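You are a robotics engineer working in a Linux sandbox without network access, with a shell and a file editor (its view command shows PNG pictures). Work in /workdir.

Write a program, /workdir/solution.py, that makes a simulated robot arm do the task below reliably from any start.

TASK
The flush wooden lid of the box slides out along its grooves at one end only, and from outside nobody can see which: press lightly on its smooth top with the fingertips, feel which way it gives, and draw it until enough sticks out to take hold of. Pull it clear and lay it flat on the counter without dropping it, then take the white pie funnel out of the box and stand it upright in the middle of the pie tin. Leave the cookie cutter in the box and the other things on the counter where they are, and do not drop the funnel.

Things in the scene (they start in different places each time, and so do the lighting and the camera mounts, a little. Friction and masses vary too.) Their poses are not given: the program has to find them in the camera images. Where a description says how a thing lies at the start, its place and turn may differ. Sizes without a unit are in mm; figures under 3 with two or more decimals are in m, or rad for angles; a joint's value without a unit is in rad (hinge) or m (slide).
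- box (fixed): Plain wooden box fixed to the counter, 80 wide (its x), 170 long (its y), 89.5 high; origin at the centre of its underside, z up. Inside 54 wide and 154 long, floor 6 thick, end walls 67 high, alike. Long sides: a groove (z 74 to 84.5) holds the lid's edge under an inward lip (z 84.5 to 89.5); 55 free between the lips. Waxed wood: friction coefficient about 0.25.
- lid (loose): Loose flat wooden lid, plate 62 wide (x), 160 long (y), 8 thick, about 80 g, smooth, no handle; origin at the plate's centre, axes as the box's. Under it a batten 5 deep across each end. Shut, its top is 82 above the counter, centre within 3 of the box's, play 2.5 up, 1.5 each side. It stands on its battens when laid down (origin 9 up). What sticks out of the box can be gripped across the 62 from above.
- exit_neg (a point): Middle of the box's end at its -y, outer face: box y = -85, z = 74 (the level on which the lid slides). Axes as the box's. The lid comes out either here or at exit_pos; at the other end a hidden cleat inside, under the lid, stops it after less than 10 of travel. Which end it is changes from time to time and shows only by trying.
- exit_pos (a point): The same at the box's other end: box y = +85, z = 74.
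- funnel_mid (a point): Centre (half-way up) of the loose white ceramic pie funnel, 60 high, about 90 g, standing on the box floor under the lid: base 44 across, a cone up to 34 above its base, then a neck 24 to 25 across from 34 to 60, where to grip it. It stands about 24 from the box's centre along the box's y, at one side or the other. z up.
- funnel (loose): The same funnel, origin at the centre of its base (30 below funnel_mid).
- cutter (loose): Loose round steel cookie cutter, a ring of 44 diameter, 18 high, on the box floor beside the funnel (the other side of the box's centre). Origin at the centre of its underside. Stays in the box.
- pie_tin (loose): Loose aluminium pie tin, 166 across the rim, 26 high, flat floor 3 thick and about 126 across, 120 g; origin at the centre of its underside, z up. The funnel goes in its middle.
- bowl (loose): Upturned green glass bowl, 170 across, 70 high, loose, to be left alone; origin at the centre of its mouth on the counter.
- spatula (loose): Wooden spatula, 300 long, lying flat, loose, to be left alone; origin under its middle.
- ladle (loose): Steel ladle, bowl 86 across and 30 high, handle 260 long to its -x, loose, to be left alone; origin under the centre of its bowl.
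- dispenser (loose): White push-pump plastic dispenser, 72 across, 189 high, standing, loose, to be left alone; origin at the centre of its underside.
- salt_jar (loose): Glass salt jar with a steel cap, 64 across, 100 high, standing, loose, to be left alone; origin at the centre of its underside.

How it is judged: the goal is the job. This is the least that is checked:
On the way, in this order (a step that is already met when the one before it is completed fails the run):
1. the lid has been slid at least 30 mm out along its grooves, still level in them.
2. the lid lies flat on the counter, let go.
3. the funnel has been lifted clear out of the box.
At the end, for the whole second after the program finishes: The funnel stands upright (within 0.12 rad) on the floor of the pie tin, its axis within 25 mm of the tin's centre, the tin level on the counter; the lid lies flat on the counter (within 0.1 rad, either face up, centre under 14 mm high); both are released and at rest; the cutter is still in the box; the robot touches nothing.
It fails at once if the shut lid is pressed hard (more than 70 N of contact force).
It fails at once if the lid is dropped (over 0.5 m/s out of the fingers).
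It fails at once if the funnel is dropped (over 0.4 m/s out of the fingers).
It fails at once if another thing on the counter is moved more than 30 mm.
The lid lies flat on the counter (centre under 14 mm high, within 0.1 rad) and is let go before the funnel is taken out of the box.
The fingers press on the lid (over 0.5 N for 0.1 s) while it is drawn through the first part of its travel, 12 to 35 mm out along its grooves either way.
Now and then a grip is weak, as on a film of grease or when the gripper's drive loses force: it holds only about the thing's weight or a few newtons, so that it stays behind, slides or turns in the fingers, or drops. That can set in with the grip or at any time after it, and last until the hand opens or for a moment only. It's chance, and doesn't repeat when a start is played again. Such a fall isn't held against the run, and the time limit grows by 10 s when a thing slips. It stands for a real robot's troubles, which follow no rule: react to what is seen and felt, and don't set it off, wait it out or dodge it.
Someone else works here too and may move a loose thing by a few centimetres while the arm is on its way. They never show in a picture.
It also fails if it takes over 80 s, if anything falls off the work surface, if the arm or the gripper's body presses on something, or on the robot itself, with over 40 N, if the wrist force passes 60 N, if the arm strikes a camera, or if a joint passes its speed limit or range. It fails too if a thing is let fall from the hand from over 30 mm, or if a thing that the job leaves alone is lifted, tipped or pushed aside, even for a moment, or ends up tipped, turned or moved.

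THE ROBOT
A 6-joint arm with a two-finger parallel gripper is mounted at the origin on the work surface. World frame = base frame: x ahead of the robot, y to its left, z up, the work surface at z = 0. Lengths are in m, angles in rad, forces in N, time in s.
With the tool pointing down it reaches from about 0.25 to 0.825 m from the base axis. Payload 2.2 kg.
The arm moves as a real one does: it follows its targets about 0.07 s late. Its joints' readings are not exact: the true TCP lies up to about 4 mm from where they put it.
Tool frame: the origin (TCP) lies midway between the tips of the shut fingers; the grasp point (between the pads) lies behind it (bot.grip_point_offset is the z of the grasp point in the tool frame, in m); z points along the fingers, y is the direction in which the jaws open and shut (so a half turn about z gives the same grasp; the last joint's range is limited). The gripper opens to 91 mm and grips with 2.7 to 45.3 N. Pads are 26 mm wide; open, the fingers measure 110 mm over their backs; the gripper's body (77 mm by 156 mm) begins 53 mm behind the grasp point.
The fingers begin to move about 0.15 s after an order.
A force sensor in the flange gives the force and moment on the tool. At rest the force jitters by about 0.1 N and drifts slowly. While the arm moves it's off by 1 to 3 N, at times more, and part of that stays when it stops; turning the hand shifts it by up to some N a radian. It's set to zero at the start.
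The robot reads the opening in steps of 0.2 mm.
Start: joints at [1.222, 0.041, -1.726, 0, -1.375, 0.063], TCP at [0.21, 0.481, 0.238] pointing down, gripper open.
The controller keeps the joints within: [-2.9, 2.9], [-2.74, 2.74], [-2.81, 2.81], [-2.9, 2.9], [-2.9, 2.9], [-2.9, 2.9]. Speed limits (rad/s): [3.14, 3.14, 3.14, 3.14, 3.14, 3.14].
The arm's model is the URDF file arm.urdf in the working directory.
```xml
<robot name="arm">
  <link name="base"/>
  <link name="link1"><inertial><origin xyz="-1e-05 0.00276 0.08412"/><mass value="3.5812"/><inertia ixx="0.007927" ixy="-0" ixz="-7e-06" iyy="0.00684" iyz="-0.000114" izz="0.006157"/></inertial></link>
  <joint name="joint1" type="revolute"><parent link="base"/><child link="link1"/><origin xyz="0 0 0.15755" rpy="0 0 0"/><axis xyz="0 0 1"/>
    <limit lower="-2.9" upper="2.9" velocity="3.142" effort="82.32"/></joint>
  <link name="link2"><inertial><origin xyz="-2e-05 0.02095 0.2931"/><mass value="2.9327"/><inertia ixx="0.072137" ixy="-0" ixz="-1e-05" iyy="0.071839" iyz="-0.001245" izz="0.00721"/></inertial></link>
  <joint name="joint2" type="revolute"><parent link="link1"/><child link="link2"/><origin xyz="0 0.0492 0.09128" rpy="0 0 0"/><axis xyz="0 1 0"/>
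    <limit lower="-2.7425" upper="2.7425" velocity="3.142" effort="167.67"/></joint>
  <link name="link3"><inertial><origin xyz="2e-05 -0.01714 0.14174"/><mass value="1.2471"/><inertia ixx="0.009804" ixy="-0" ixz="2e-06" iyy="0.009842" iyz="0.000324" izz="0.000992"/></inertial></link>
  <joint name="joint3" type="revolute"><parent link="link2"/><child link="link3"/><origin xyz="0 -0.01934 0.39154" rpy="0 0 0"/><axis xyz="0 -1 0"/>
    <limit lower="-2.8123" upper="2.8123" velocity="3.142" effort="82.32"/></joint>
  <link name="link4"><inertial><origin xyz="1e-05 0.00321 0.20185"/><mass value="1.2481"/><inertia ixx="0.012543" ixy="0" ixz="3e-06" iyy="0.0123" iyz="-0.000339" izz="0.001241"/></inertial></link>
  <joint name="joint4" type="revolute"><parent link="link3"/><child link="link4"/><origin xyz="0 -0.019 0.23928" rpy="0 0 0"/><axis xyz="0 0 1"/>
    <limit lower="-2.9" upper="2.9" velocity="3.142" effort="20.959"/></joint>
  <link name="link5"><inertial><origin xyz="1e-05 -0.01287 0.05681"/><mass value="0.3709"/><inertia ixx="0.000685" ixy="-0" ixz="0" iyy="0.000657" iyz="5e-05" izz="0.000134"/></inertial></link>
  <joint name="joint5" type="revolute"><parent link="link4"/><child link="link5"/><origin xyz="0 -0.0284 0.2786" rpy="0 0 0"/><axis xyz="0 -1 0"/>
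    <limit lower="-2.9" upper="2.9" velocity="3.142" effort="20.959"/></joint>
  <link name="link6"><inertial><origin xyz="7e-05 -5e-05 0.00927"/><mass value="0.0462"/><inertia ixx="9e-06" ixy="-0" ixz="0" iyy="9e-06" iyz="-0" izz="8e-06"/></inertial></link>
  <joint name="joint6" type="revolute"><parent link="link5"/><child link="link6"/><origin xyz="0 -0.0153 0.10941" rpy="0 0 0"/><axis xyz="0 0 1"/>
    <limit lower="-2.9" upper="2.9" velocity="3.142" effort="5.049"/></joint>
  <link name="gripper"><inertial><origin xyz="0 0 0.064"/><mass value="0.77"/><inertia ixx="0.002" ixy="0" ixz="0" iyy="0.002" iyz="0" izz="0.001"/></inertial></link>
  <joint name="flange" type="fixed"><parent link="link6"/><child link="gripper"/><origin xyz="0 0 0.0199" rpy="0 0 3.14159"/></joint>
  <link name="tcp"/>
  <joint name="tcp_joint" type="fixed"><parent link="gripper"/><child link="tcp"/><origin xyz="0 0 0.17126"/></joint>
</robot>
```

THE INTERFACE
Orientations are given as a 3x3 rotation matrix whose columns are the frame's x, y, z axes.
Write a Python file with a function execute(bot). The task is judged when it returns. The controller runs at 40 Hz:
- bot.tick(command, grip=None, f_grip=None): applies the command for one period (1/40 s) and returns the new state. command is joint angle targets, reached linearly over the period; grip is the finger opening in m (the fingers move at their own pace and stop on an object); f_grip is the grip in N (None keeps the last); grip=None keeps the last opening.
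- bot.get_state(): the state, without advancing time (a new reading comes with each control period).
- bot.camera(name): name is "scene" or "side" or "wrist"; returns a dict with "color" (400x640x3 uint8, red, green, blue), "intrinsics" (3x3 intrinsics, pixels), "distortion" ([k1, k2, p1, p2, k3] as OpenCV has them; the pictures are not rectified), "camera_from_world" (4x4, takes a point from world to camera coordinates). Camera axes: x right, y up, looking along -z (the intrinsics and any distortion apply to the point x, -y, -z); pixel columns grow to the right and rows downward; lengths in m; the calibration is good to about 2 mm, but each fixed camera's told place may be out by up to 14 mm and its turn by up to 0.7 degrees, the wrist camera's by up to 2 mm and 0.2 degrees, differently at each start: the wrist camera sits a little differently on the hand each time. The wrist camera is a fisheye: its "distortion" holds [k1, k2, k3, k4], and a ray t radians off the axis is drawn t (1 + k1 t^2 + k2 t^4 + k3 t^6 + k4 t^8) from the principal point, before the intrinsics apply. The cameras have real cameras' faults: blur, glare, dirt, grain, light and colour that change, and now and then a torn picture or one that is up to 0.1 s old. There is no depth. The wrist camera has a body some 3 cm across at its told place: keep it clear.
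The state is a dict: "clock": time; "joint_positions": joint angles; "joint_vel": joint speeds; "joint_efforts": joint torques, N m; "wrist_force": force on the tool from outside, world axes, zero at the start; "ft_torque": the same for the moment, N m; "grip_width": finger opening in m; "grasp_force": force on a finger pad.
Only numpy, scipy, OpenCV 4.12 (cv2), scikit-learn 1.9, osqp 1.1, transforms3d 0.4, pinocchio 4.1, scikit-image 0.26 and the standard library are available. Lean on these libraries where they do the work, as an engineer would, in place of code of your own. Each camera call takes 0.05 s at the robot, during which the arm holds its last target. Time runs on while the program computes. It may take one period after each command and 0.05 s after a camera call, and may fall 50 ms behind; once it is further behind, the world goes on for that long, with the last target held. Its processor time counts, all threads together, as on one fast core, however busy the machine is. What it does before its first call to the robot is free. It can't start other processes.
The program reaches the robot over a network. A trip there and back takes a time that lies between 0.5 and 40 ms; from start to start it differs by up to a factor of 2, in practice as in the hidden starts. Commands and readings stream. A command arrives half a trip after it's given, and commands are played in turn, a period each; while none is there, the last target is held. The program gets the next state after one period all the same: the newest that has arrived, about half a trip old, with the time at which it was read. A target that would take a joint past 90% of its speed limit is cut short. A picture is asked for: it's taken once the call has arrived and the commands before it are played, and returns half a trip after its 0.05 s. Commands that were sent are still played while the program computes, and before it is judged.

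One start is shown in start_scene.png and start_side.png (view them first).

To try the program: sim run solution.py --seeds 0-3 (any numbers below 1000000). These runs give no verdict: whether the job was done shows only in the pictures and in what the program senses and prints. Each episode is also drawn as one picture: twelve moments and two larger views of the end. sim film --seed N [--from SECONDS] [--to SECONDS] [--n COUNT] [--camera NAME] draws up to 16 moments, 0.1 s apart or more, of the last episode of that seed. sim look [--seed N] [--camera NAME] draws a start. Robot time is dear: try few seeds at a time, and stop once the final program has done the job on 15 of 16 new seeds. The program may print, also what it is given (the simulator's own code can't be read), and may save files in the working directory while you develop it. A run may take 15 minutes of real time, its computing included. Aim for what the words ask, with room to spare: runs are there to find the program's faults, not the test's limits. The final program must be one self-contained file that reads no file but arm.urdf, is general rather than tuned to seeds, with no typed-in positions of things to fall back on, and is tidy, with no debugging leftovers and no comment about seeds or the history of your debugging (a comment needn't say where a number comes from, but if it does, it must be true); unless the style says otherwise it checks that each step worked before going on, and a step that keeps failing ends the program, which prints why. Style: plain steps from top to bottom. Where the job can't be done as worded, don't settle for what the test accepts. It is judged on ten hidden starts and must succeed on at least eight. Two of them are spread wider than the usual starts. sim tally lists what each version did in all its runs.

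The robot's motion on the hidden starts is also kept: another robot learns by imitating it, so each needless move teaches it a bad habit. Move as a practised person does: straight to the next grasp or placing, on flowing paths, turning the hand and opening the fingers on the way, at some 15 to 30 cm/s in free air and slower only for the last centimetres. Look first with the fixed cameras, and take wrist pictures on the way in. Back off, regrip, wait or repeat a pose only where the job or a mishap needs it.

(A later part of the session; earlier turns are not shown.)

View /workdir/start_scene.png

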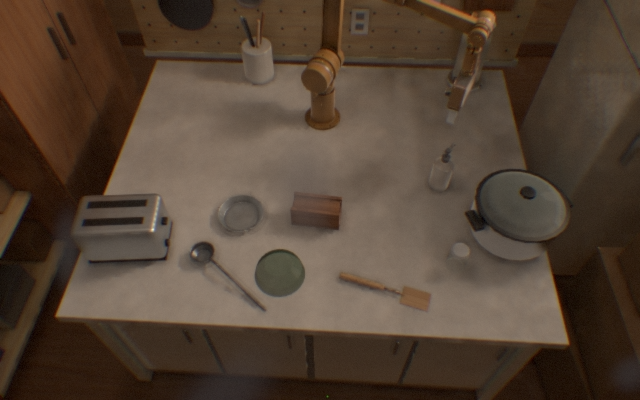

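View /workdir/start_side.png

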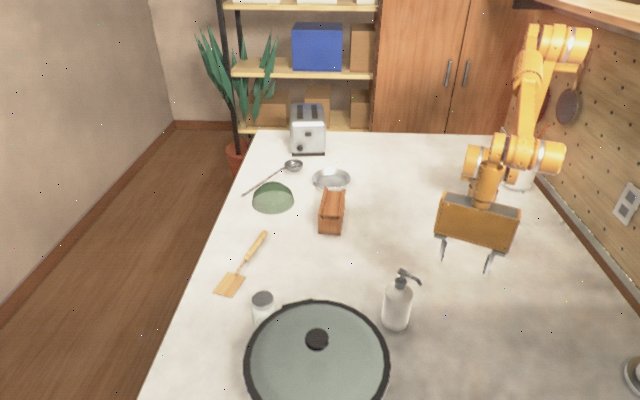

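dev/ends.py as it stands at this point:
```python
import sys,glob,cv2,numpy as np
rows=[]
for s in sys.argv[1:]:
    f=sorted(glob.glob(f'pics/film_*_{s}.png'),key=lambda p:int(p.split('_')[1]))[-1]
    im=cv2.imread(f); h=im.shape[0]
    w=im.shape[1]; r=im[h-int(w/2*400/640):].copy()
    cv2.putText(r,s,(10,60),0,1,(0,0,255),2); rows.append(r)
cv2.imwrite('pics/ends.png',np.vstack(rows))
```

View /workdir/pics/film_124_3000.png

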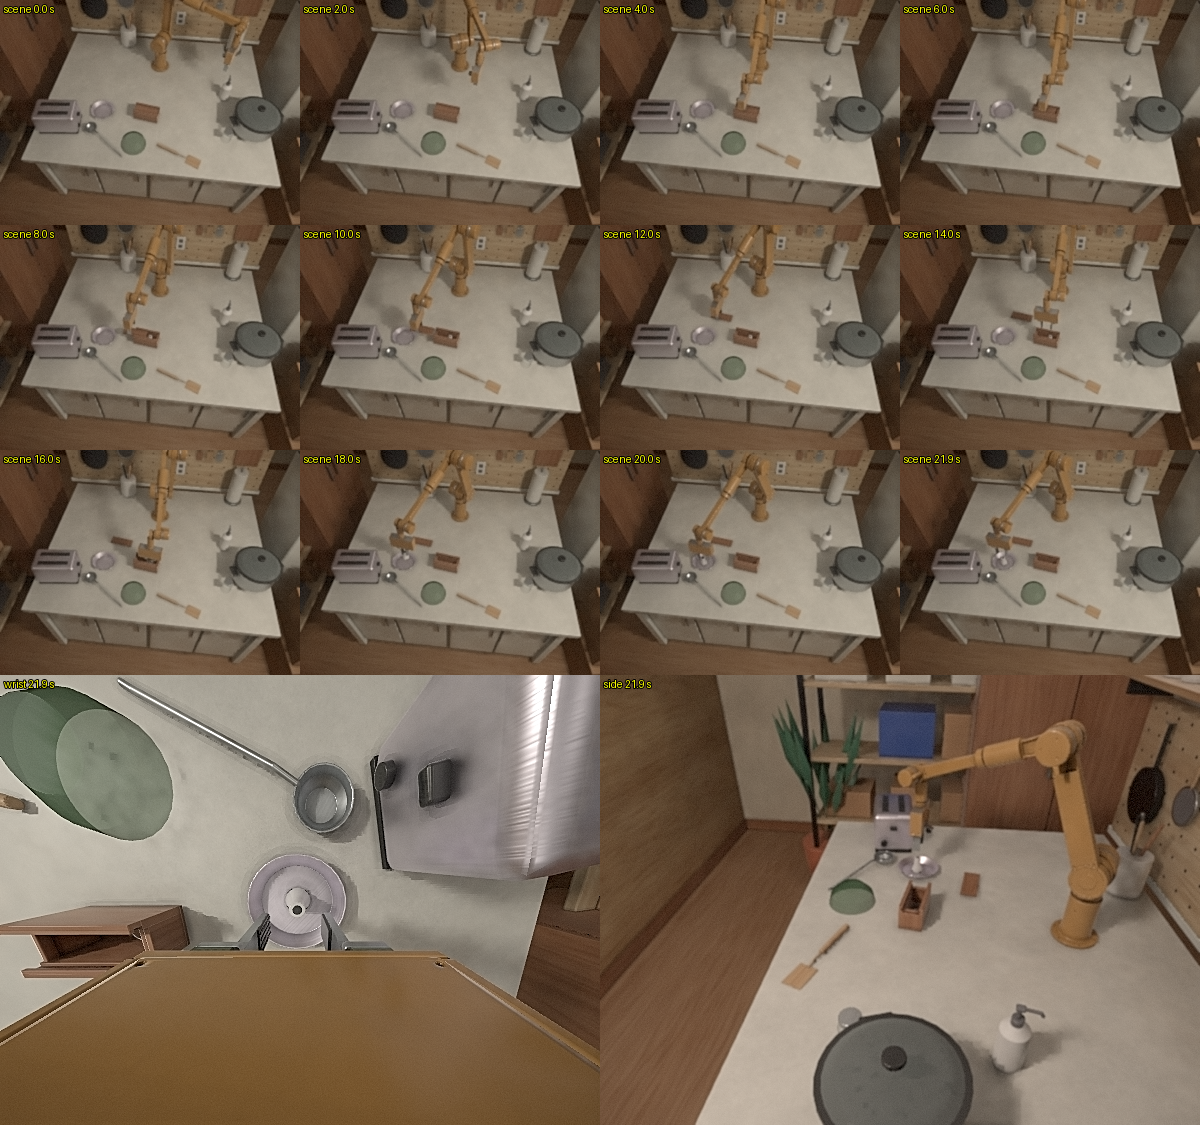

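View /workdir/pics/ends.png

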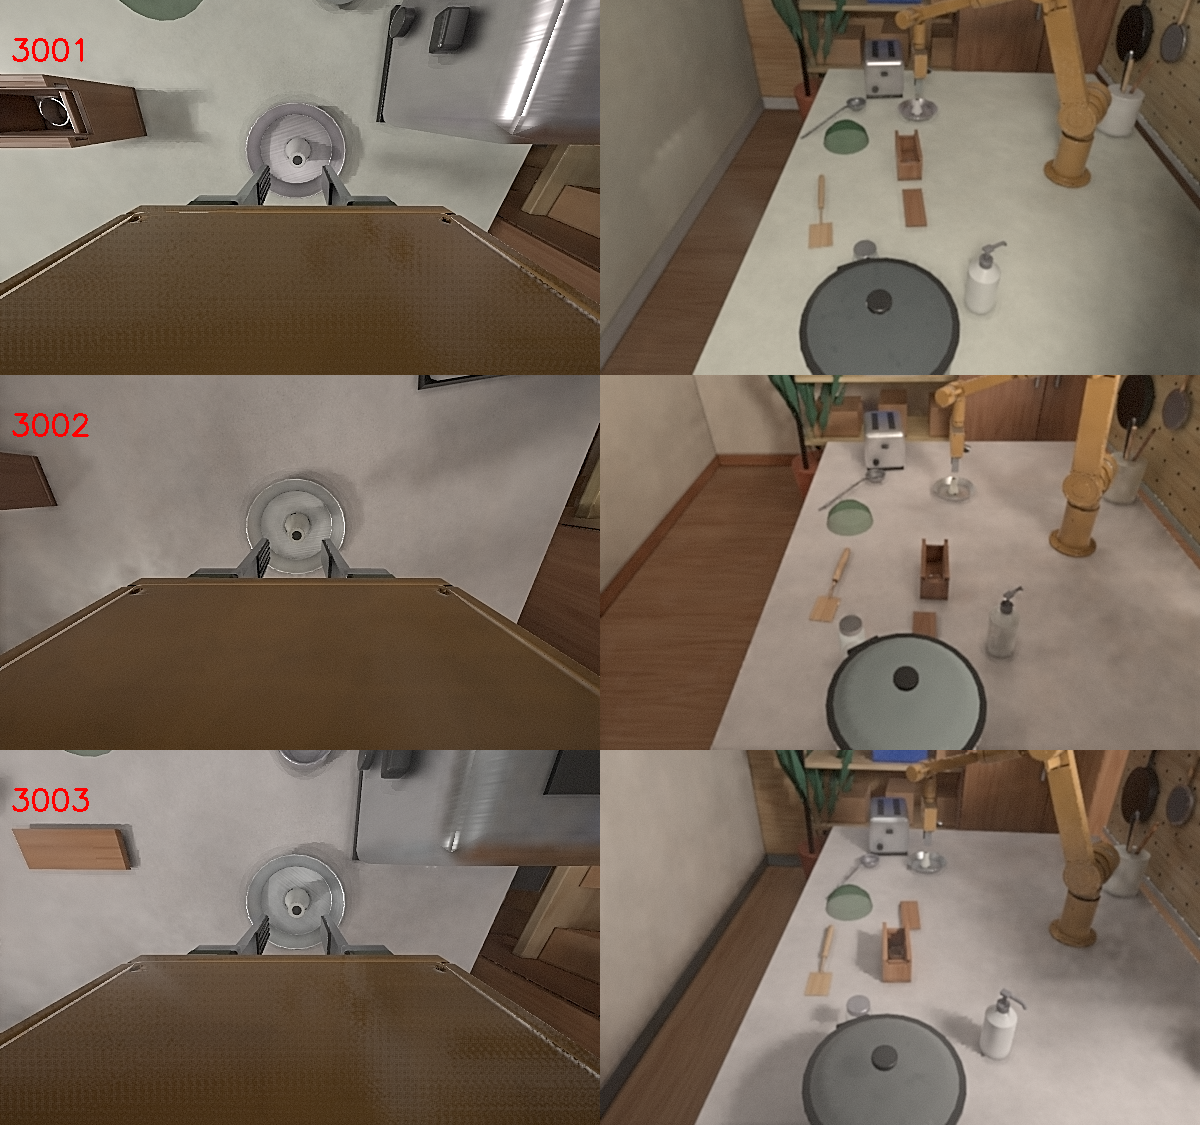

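```bash
cd /workdir && sim run solution.py --seeds 3004-3007 | grep -v drawn; python dev/ends.py 3004 3005 3006 3007
```

View /workdir/pics/ends.png

```text
seed 3004: ran (21.77 s, 0.19 s of it while the program computed)
  peaks (forces smoothed over 0.04 s; joint_speed as a share of its limit): {'wrist_N': 17.43, 'joint_speed': 0.5}
  printed:
    Done: the lid lies on the counter and the funnel stands in the tin.
seed 3005: ran (20.97 s, 0.11 s of it while the program computed)
  peaks (forces smoothed over 0.04 s; joint_speed as a share of its limit): {'wrist_N': 19.42, 'joint_speed': 0.65}; upsets: ['pie_tin was moved 35 mm at 9.5 s']
  printed:
    Done: the lid lies on the counter and the funnel stands in the tin.
seed 3006: ran (19.88 s, 0.13 s of it while the program computed)
  peaks (forces smoothed over 0.04 s; joint_speed as a share of its limit): {'wrist_N': 14.82, 'joint_speed': 0.36}; upsets: ['pie_tin was moved 27 mm at 3.6 s']
  printed:
    Done: the lid lies on the counter and the funnel stands in the tin.
seed 3007: ran (21.99 s, 0.17 s of it while the program computed)
  peaks (forces smoothed over 0.04 s; joint_speed as a share of its limit): {'wrist_N': 18.31, 'joint_speed': 0.64}; upsets: ['pie_tin was moved 22 mm at 9.1 s']
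  printed:
    Done: the lid lies on the counter and the funnel stands in the tin.
4 run
```

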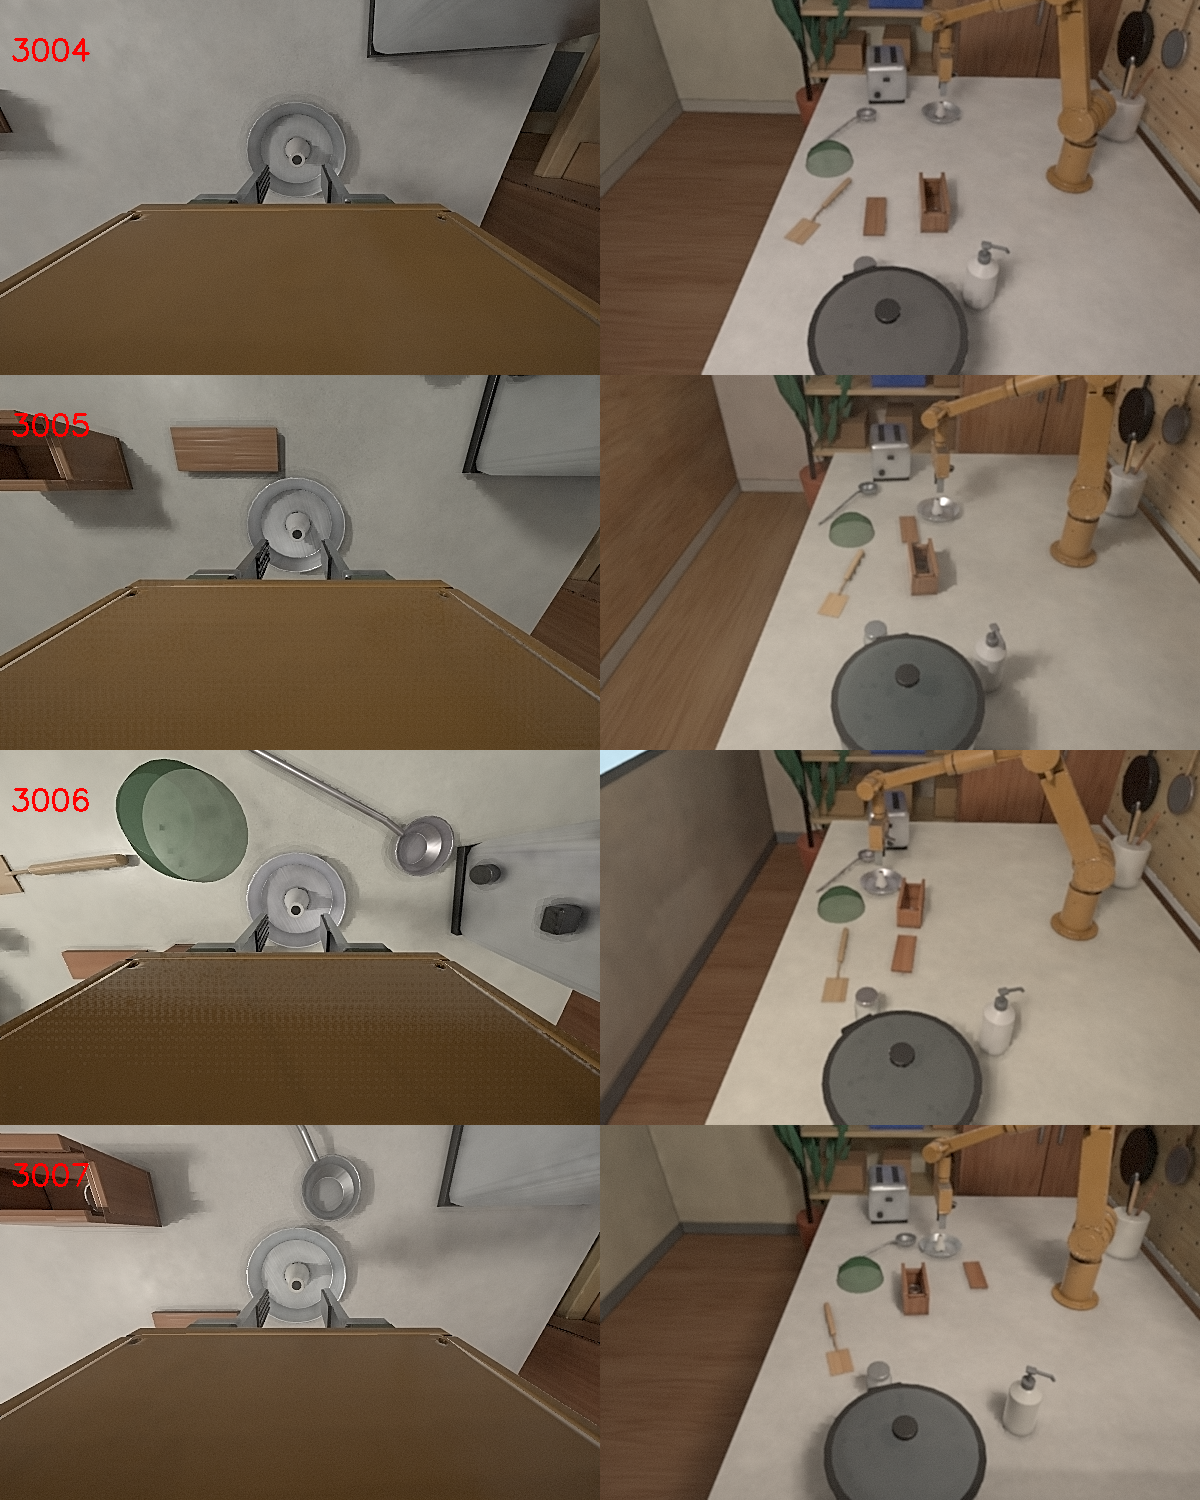

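```bash
cd /workdir && sim run solution.py --seeds 3008-3011 | grep -v drawn; python dev/ends.py 3008 3009 3010 3011
```

View /workdir/pics/ends.png

```text
seed 3008: ran (21.6 s, 0.2 s of it while the program computed)
  peaks (forces smoothed over 0.04 s; joint_speed as a share of its limit): {'wrist_N': 18.2, 'joint_speed': 0.34}; upsets: ['pie_tin was moved 26 mm at 17.2 s']
  printed:
    The grip on the funnel faded: put it down to grip it afresh.
    Done: the lid lies on the counter and the funnel stands in the tin.
seed 3009: ran (22.62 s, 0.19 s of it while the program computed)
  peaks (forces smoothed over 0.04 s; joint_speed as a share of its limit): {'wrist_N': 22.12, 'joint_speed': 0.58}; upsets: ['pie_tin was moved 21 mm at 10.6 s']
  printed:
    Done: the lid lies on the counter and the funnel stands in the tin.
seed 3010: ran (21.59 s, 0.2 s of it while the program computed)
  peaks (forces smoothed over 0.04 s; joint_speed as a share of its limit): {'wrist_N': 20.88, 'joint_speed': 0.63}; upsets: ['pie_tin was moved 18 mm at 8.3 s']
  printed:
    Done: the lid lies on the counter and the funnel stands in the tin.
seed 3011: ran (21.42 s, 0.38 s of it while the program computed)
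  peaks (forces smoothed over 0.04 s; joint_speed as a share of its limit): {'wrist_N': 18.09, 'joint_speed': 0.37}; upsets: ['pie_tin was moved 27 mm at 16.6 s']
  printed:
    Done: the lid lies on the counter and the funnel stands in the tin.
4 run
```

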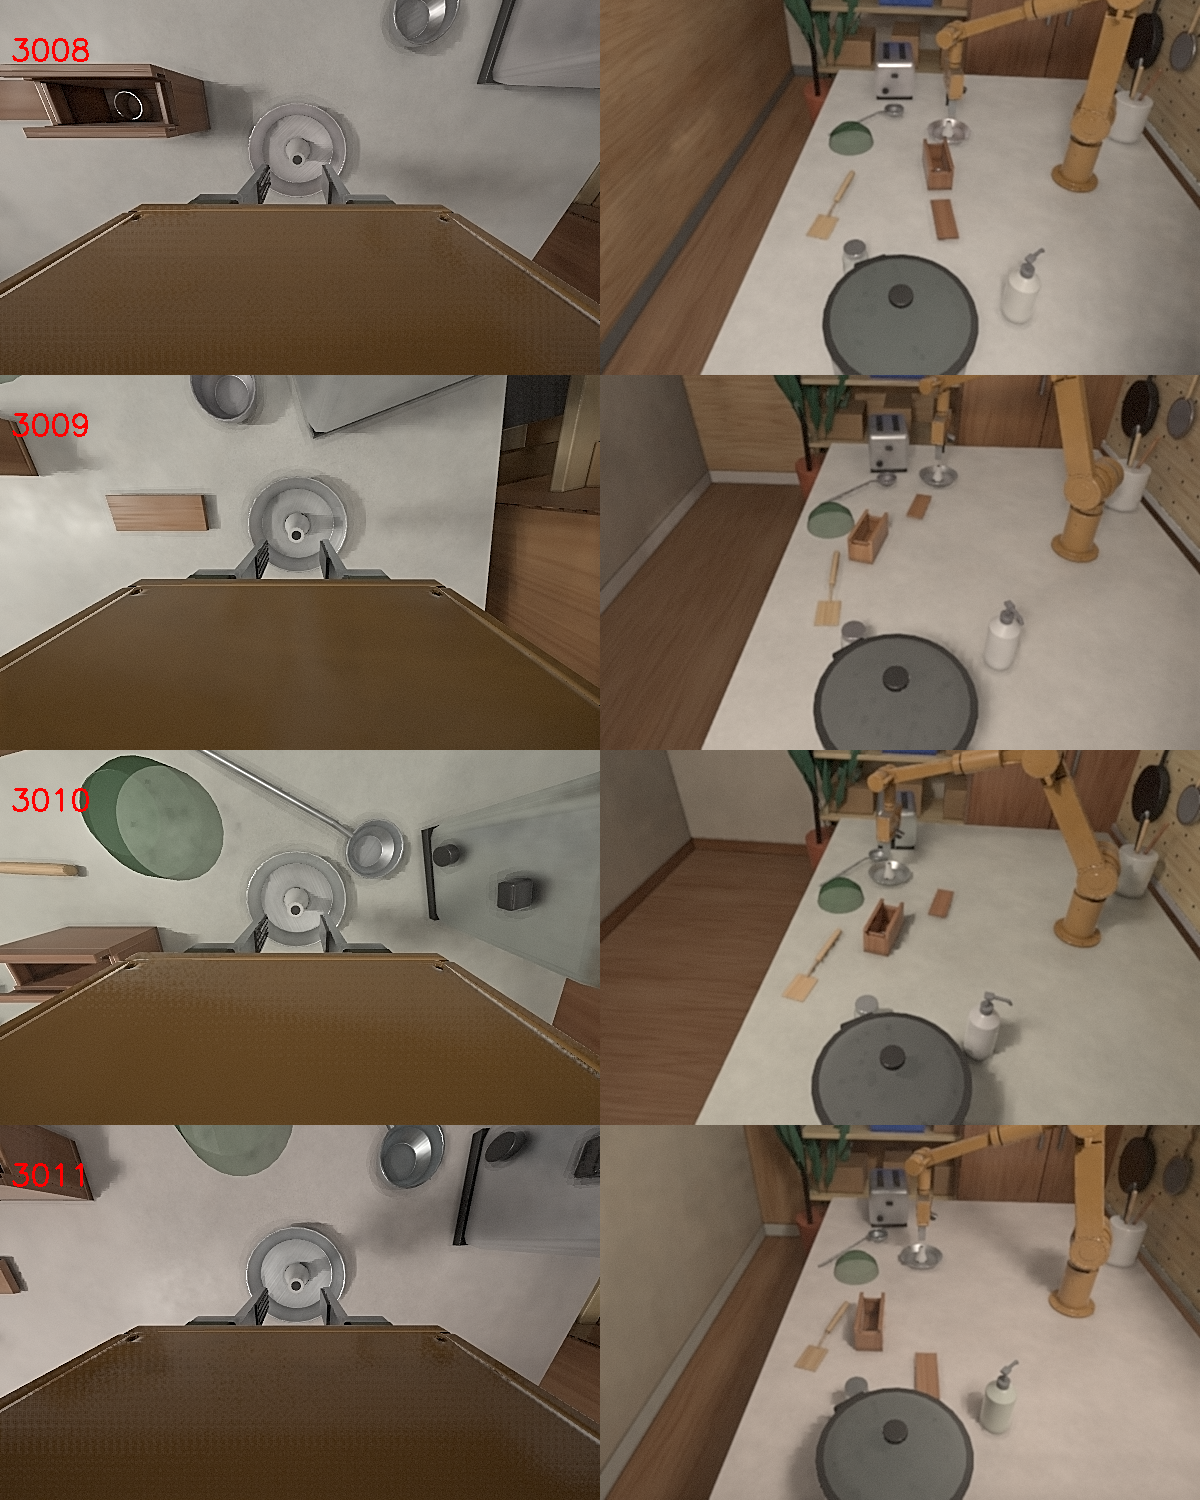

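```bash
cd /workdir && sim run solution.py --seeds 3012-3015 | grep -v drawn; python dev/ends.py 3012 3013 3014 3015
```

View /workdir/pics/ends.png

```text
seed 3012: ran (21.97 s, 0.19 s of it while the program computed)
  peaks (forces smoothed over 0.04 s; joint_speed as a share of its limit): {'wrist_N': 19.58, 'joint_speed': 0.55}
  printed:
    Done: the lid lies on the counter and the funnel stands in the tin.
seed 3013: ran (25.6 s, 0.19 s of it while the program computed)
  peaks (forces smoothed over 0.04 s; joint_speed as a share of its limit): {'wrist_N': 18.18, 'joint_speed': 0.49}
  printed:
    The funnel is not yet standing in the tin: looking for it.
    Done: the lid lies on the counter and the funnel stands in the tin.
seed 3014: ran (18.56 s, 0.2 s of it while the program computed)
  peaks (forces smoothed over 0.04 s; joint_speed as a share of its limit): {'wrist_N': 16.39, 'joint_speed': 0.36}; upsets: ['pie_tin was moved 22 mm at 16.1 s']
  printed:
    Stopped: the wrist camera can't make out the tin.
seed 3015: ran (20.74 s, 0.2 s of it while the program computed)
  peaks (forces smoothed over 0.04 s; joint_speed as a share of its limit): {'wrist_N': 17.0, 'joint_speed': 0.39}; upsets: ['pie_tin was moved 17 mm at 15.8 s']
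  printed:
    Done: the lid lies on the counter and the funnel stands in the tin.
4 run
```

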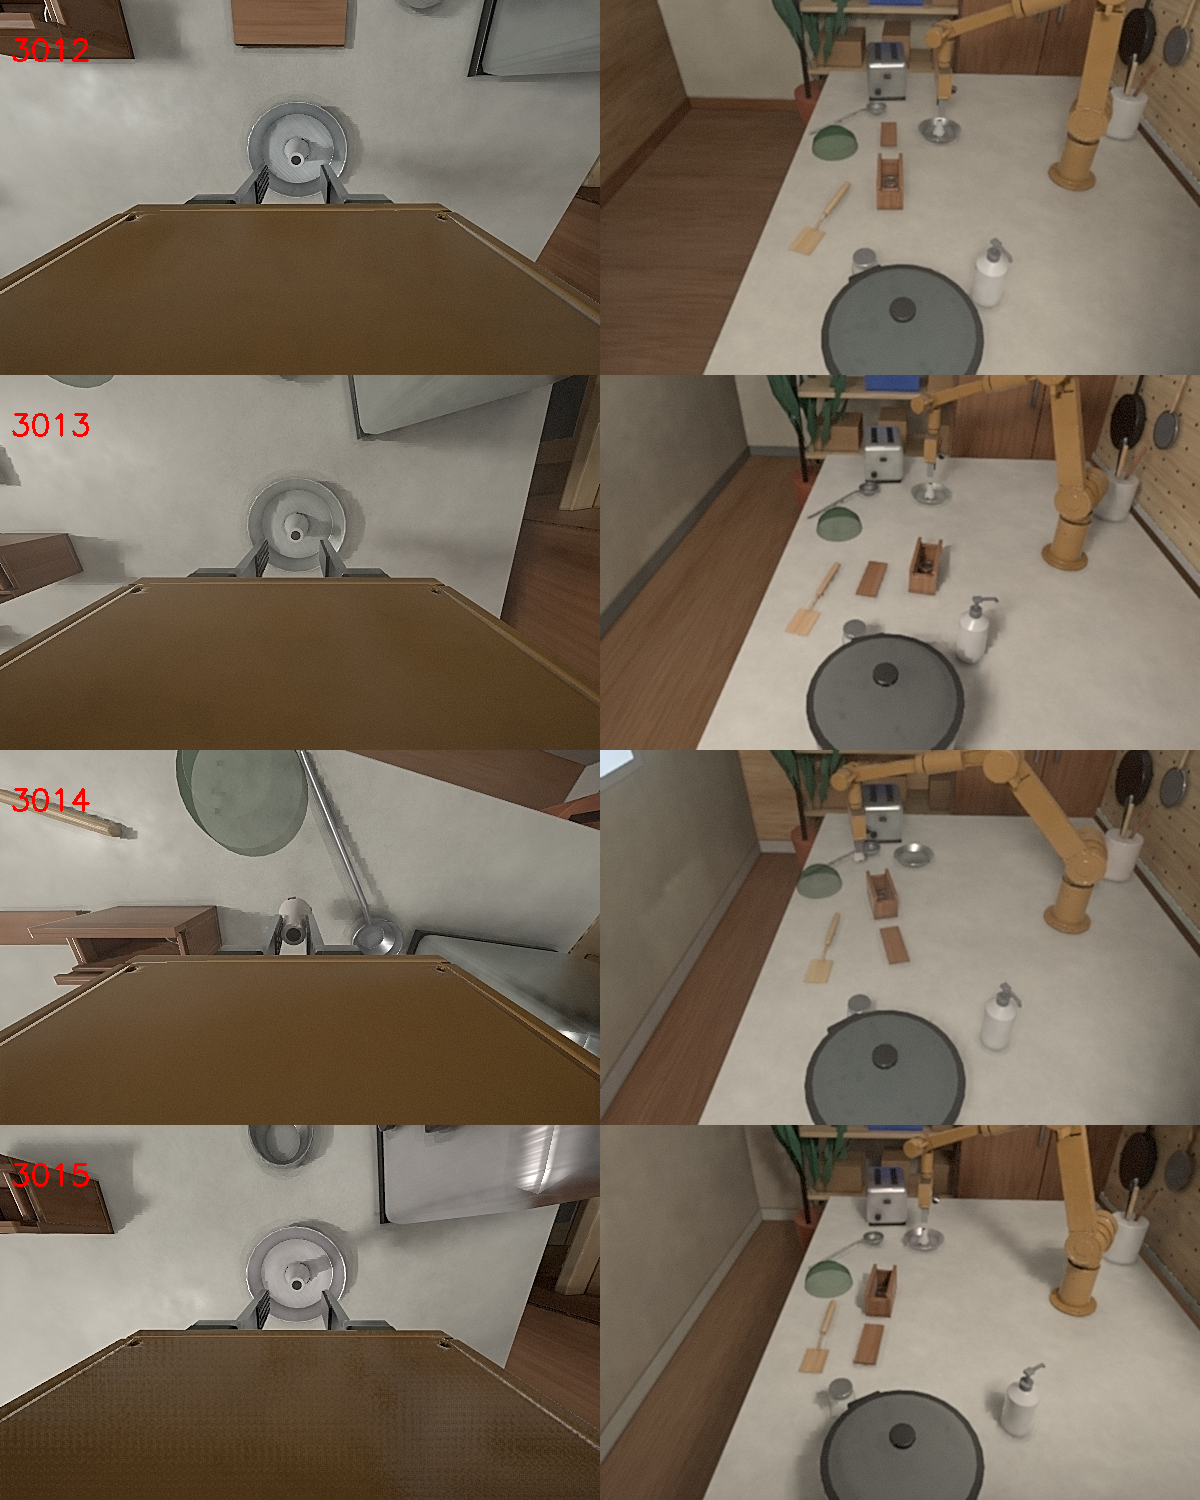

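```bash
cd /workdir && sim film --seed 3013 --from 13.5 --to 22.5 --n 16 --camera wrist; sim film --seed 3014 --from 14 --to 18.5 --n 8 --camera scene; sim tally | tail -25; awk 'length>120' solution.py; python -m pyflakes solution.py 2>&1 | head; grep -n -i "seed\|debug\|open(" solution.py
```

```text
picture: /workdir/pics/part_2_3013.png
picture: /workdir/pics/part_3_3014.png
versions 1-8: 91 runs
version 9, dev/fault_c.py: 1 runs, on seeds 14; peak wrist force 21 N, highest fall 53 mm, largest shift of a thing to be left alone 0 mm
version 10, dev/fault_d.py: 1 runs, on seeds 11; peak wrist force 16 N, highest fall 26 mm, largest shift of a thing to be left alone 0 mm
version 11, dev/fault_e.py: 1 runs, on seeds 7; peak wrist force 20 N, highest fall 17 mm, largest shift of a thing to be left alone 0 mm
version 12, dev/fault_f.py: 1 runs, on seeds 1; peak wrist force 16 N, highest fall 35 mm, largest shift of a thing to be left alone 0 mm
version 13, dev/fault_g.py: 4 runs, on seeds 8-9; peak wrist force 18 N, highest fall 52 mm, largest shift of a thing to be left alone 0 mm
version 14, dev/fault_h.py: 4 runs, on seeds 4-5,10-11; peak wrist force 20 N, highest fall 74 mm, largest shift of a thing to be left alone 0 mm
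version 15, dev/fault_nofeel.py: 1 runs, on seeds 3; peak wrist force 18 N, highest fall 0 mm, largest shift of a thing to be left alone 0 mm
version 16, dev/fault_i.py: 1 runs, on seeds 1; peak wrist force 16 N, highest fall 13 mm, largest shift of a thing to be left alone 0 mm
version 17, dev/fault_j.py: 1 runs, on seeds 6; peak wrist force 15 N, highest fall 4 mm, largest shift of a thing to be left alone 0 mm
version 18, solution.py: 8 runs, on seeds 1000-1007; peak wrist force 21 N, highest fall 0 mm, largest shift of a thing to be left alone 0 mm
version 19, dev/run.py: 6 runs, on seeds 1006-1007,2001,2003,2015,2028; peak wrist force 21 N, highest fall 0 mm, largest shift of a thing to be left alone 0 mm
version 20, solution.py as it stands: 16 runs, on seeds 3000-3015; peak wrist force 22 N, highest fall 0 mm, largest shift of a thing to be left alone 0 mm
```

View /workdir/pics/part_2_3013.png

View /workdir/pics/part_3_3014.png

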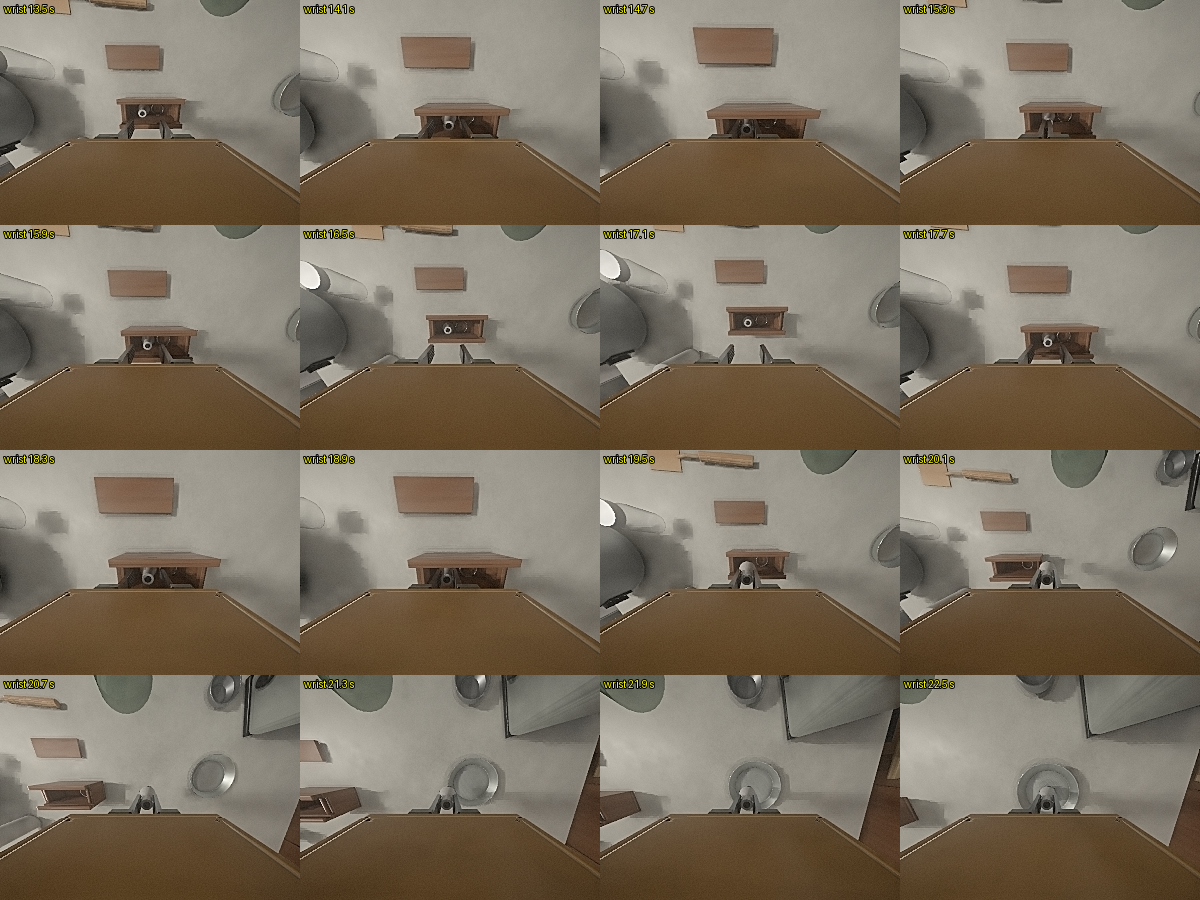

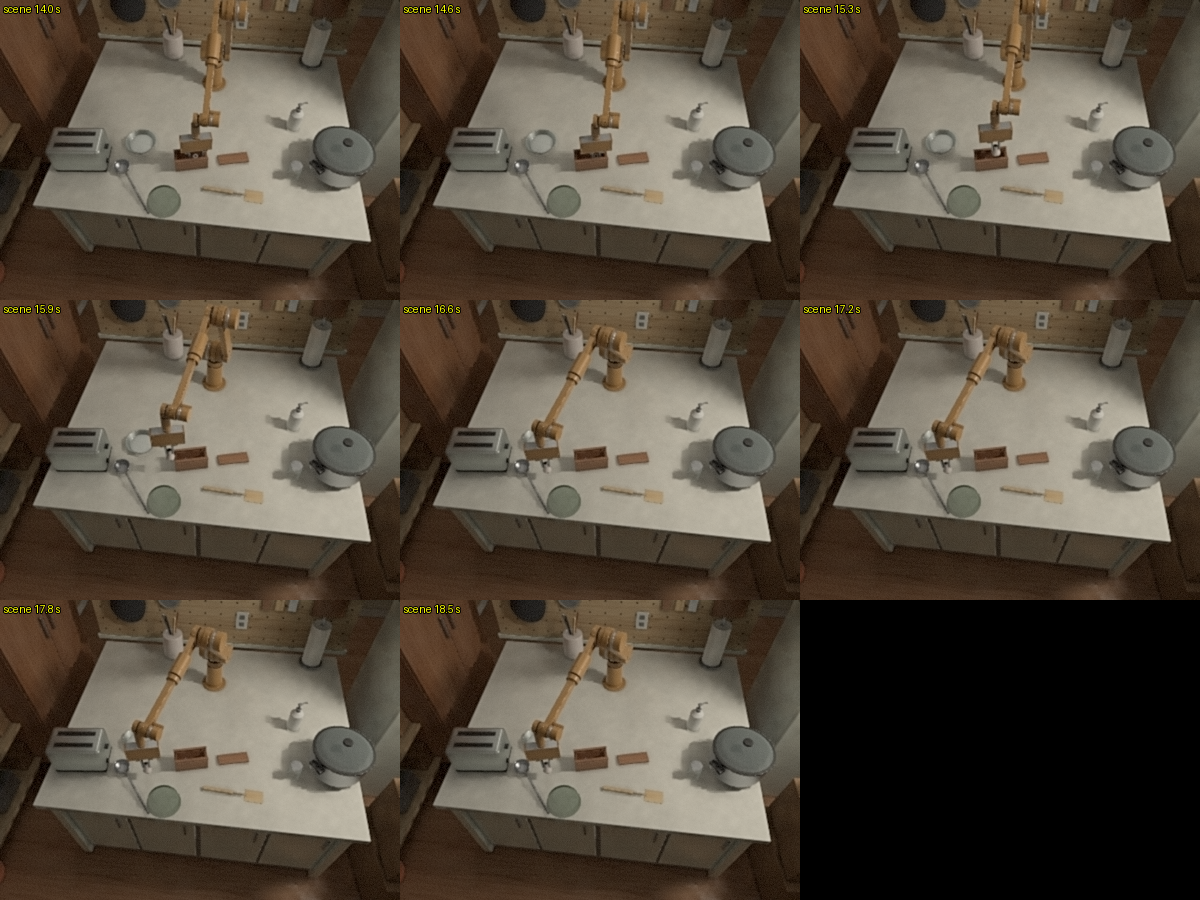

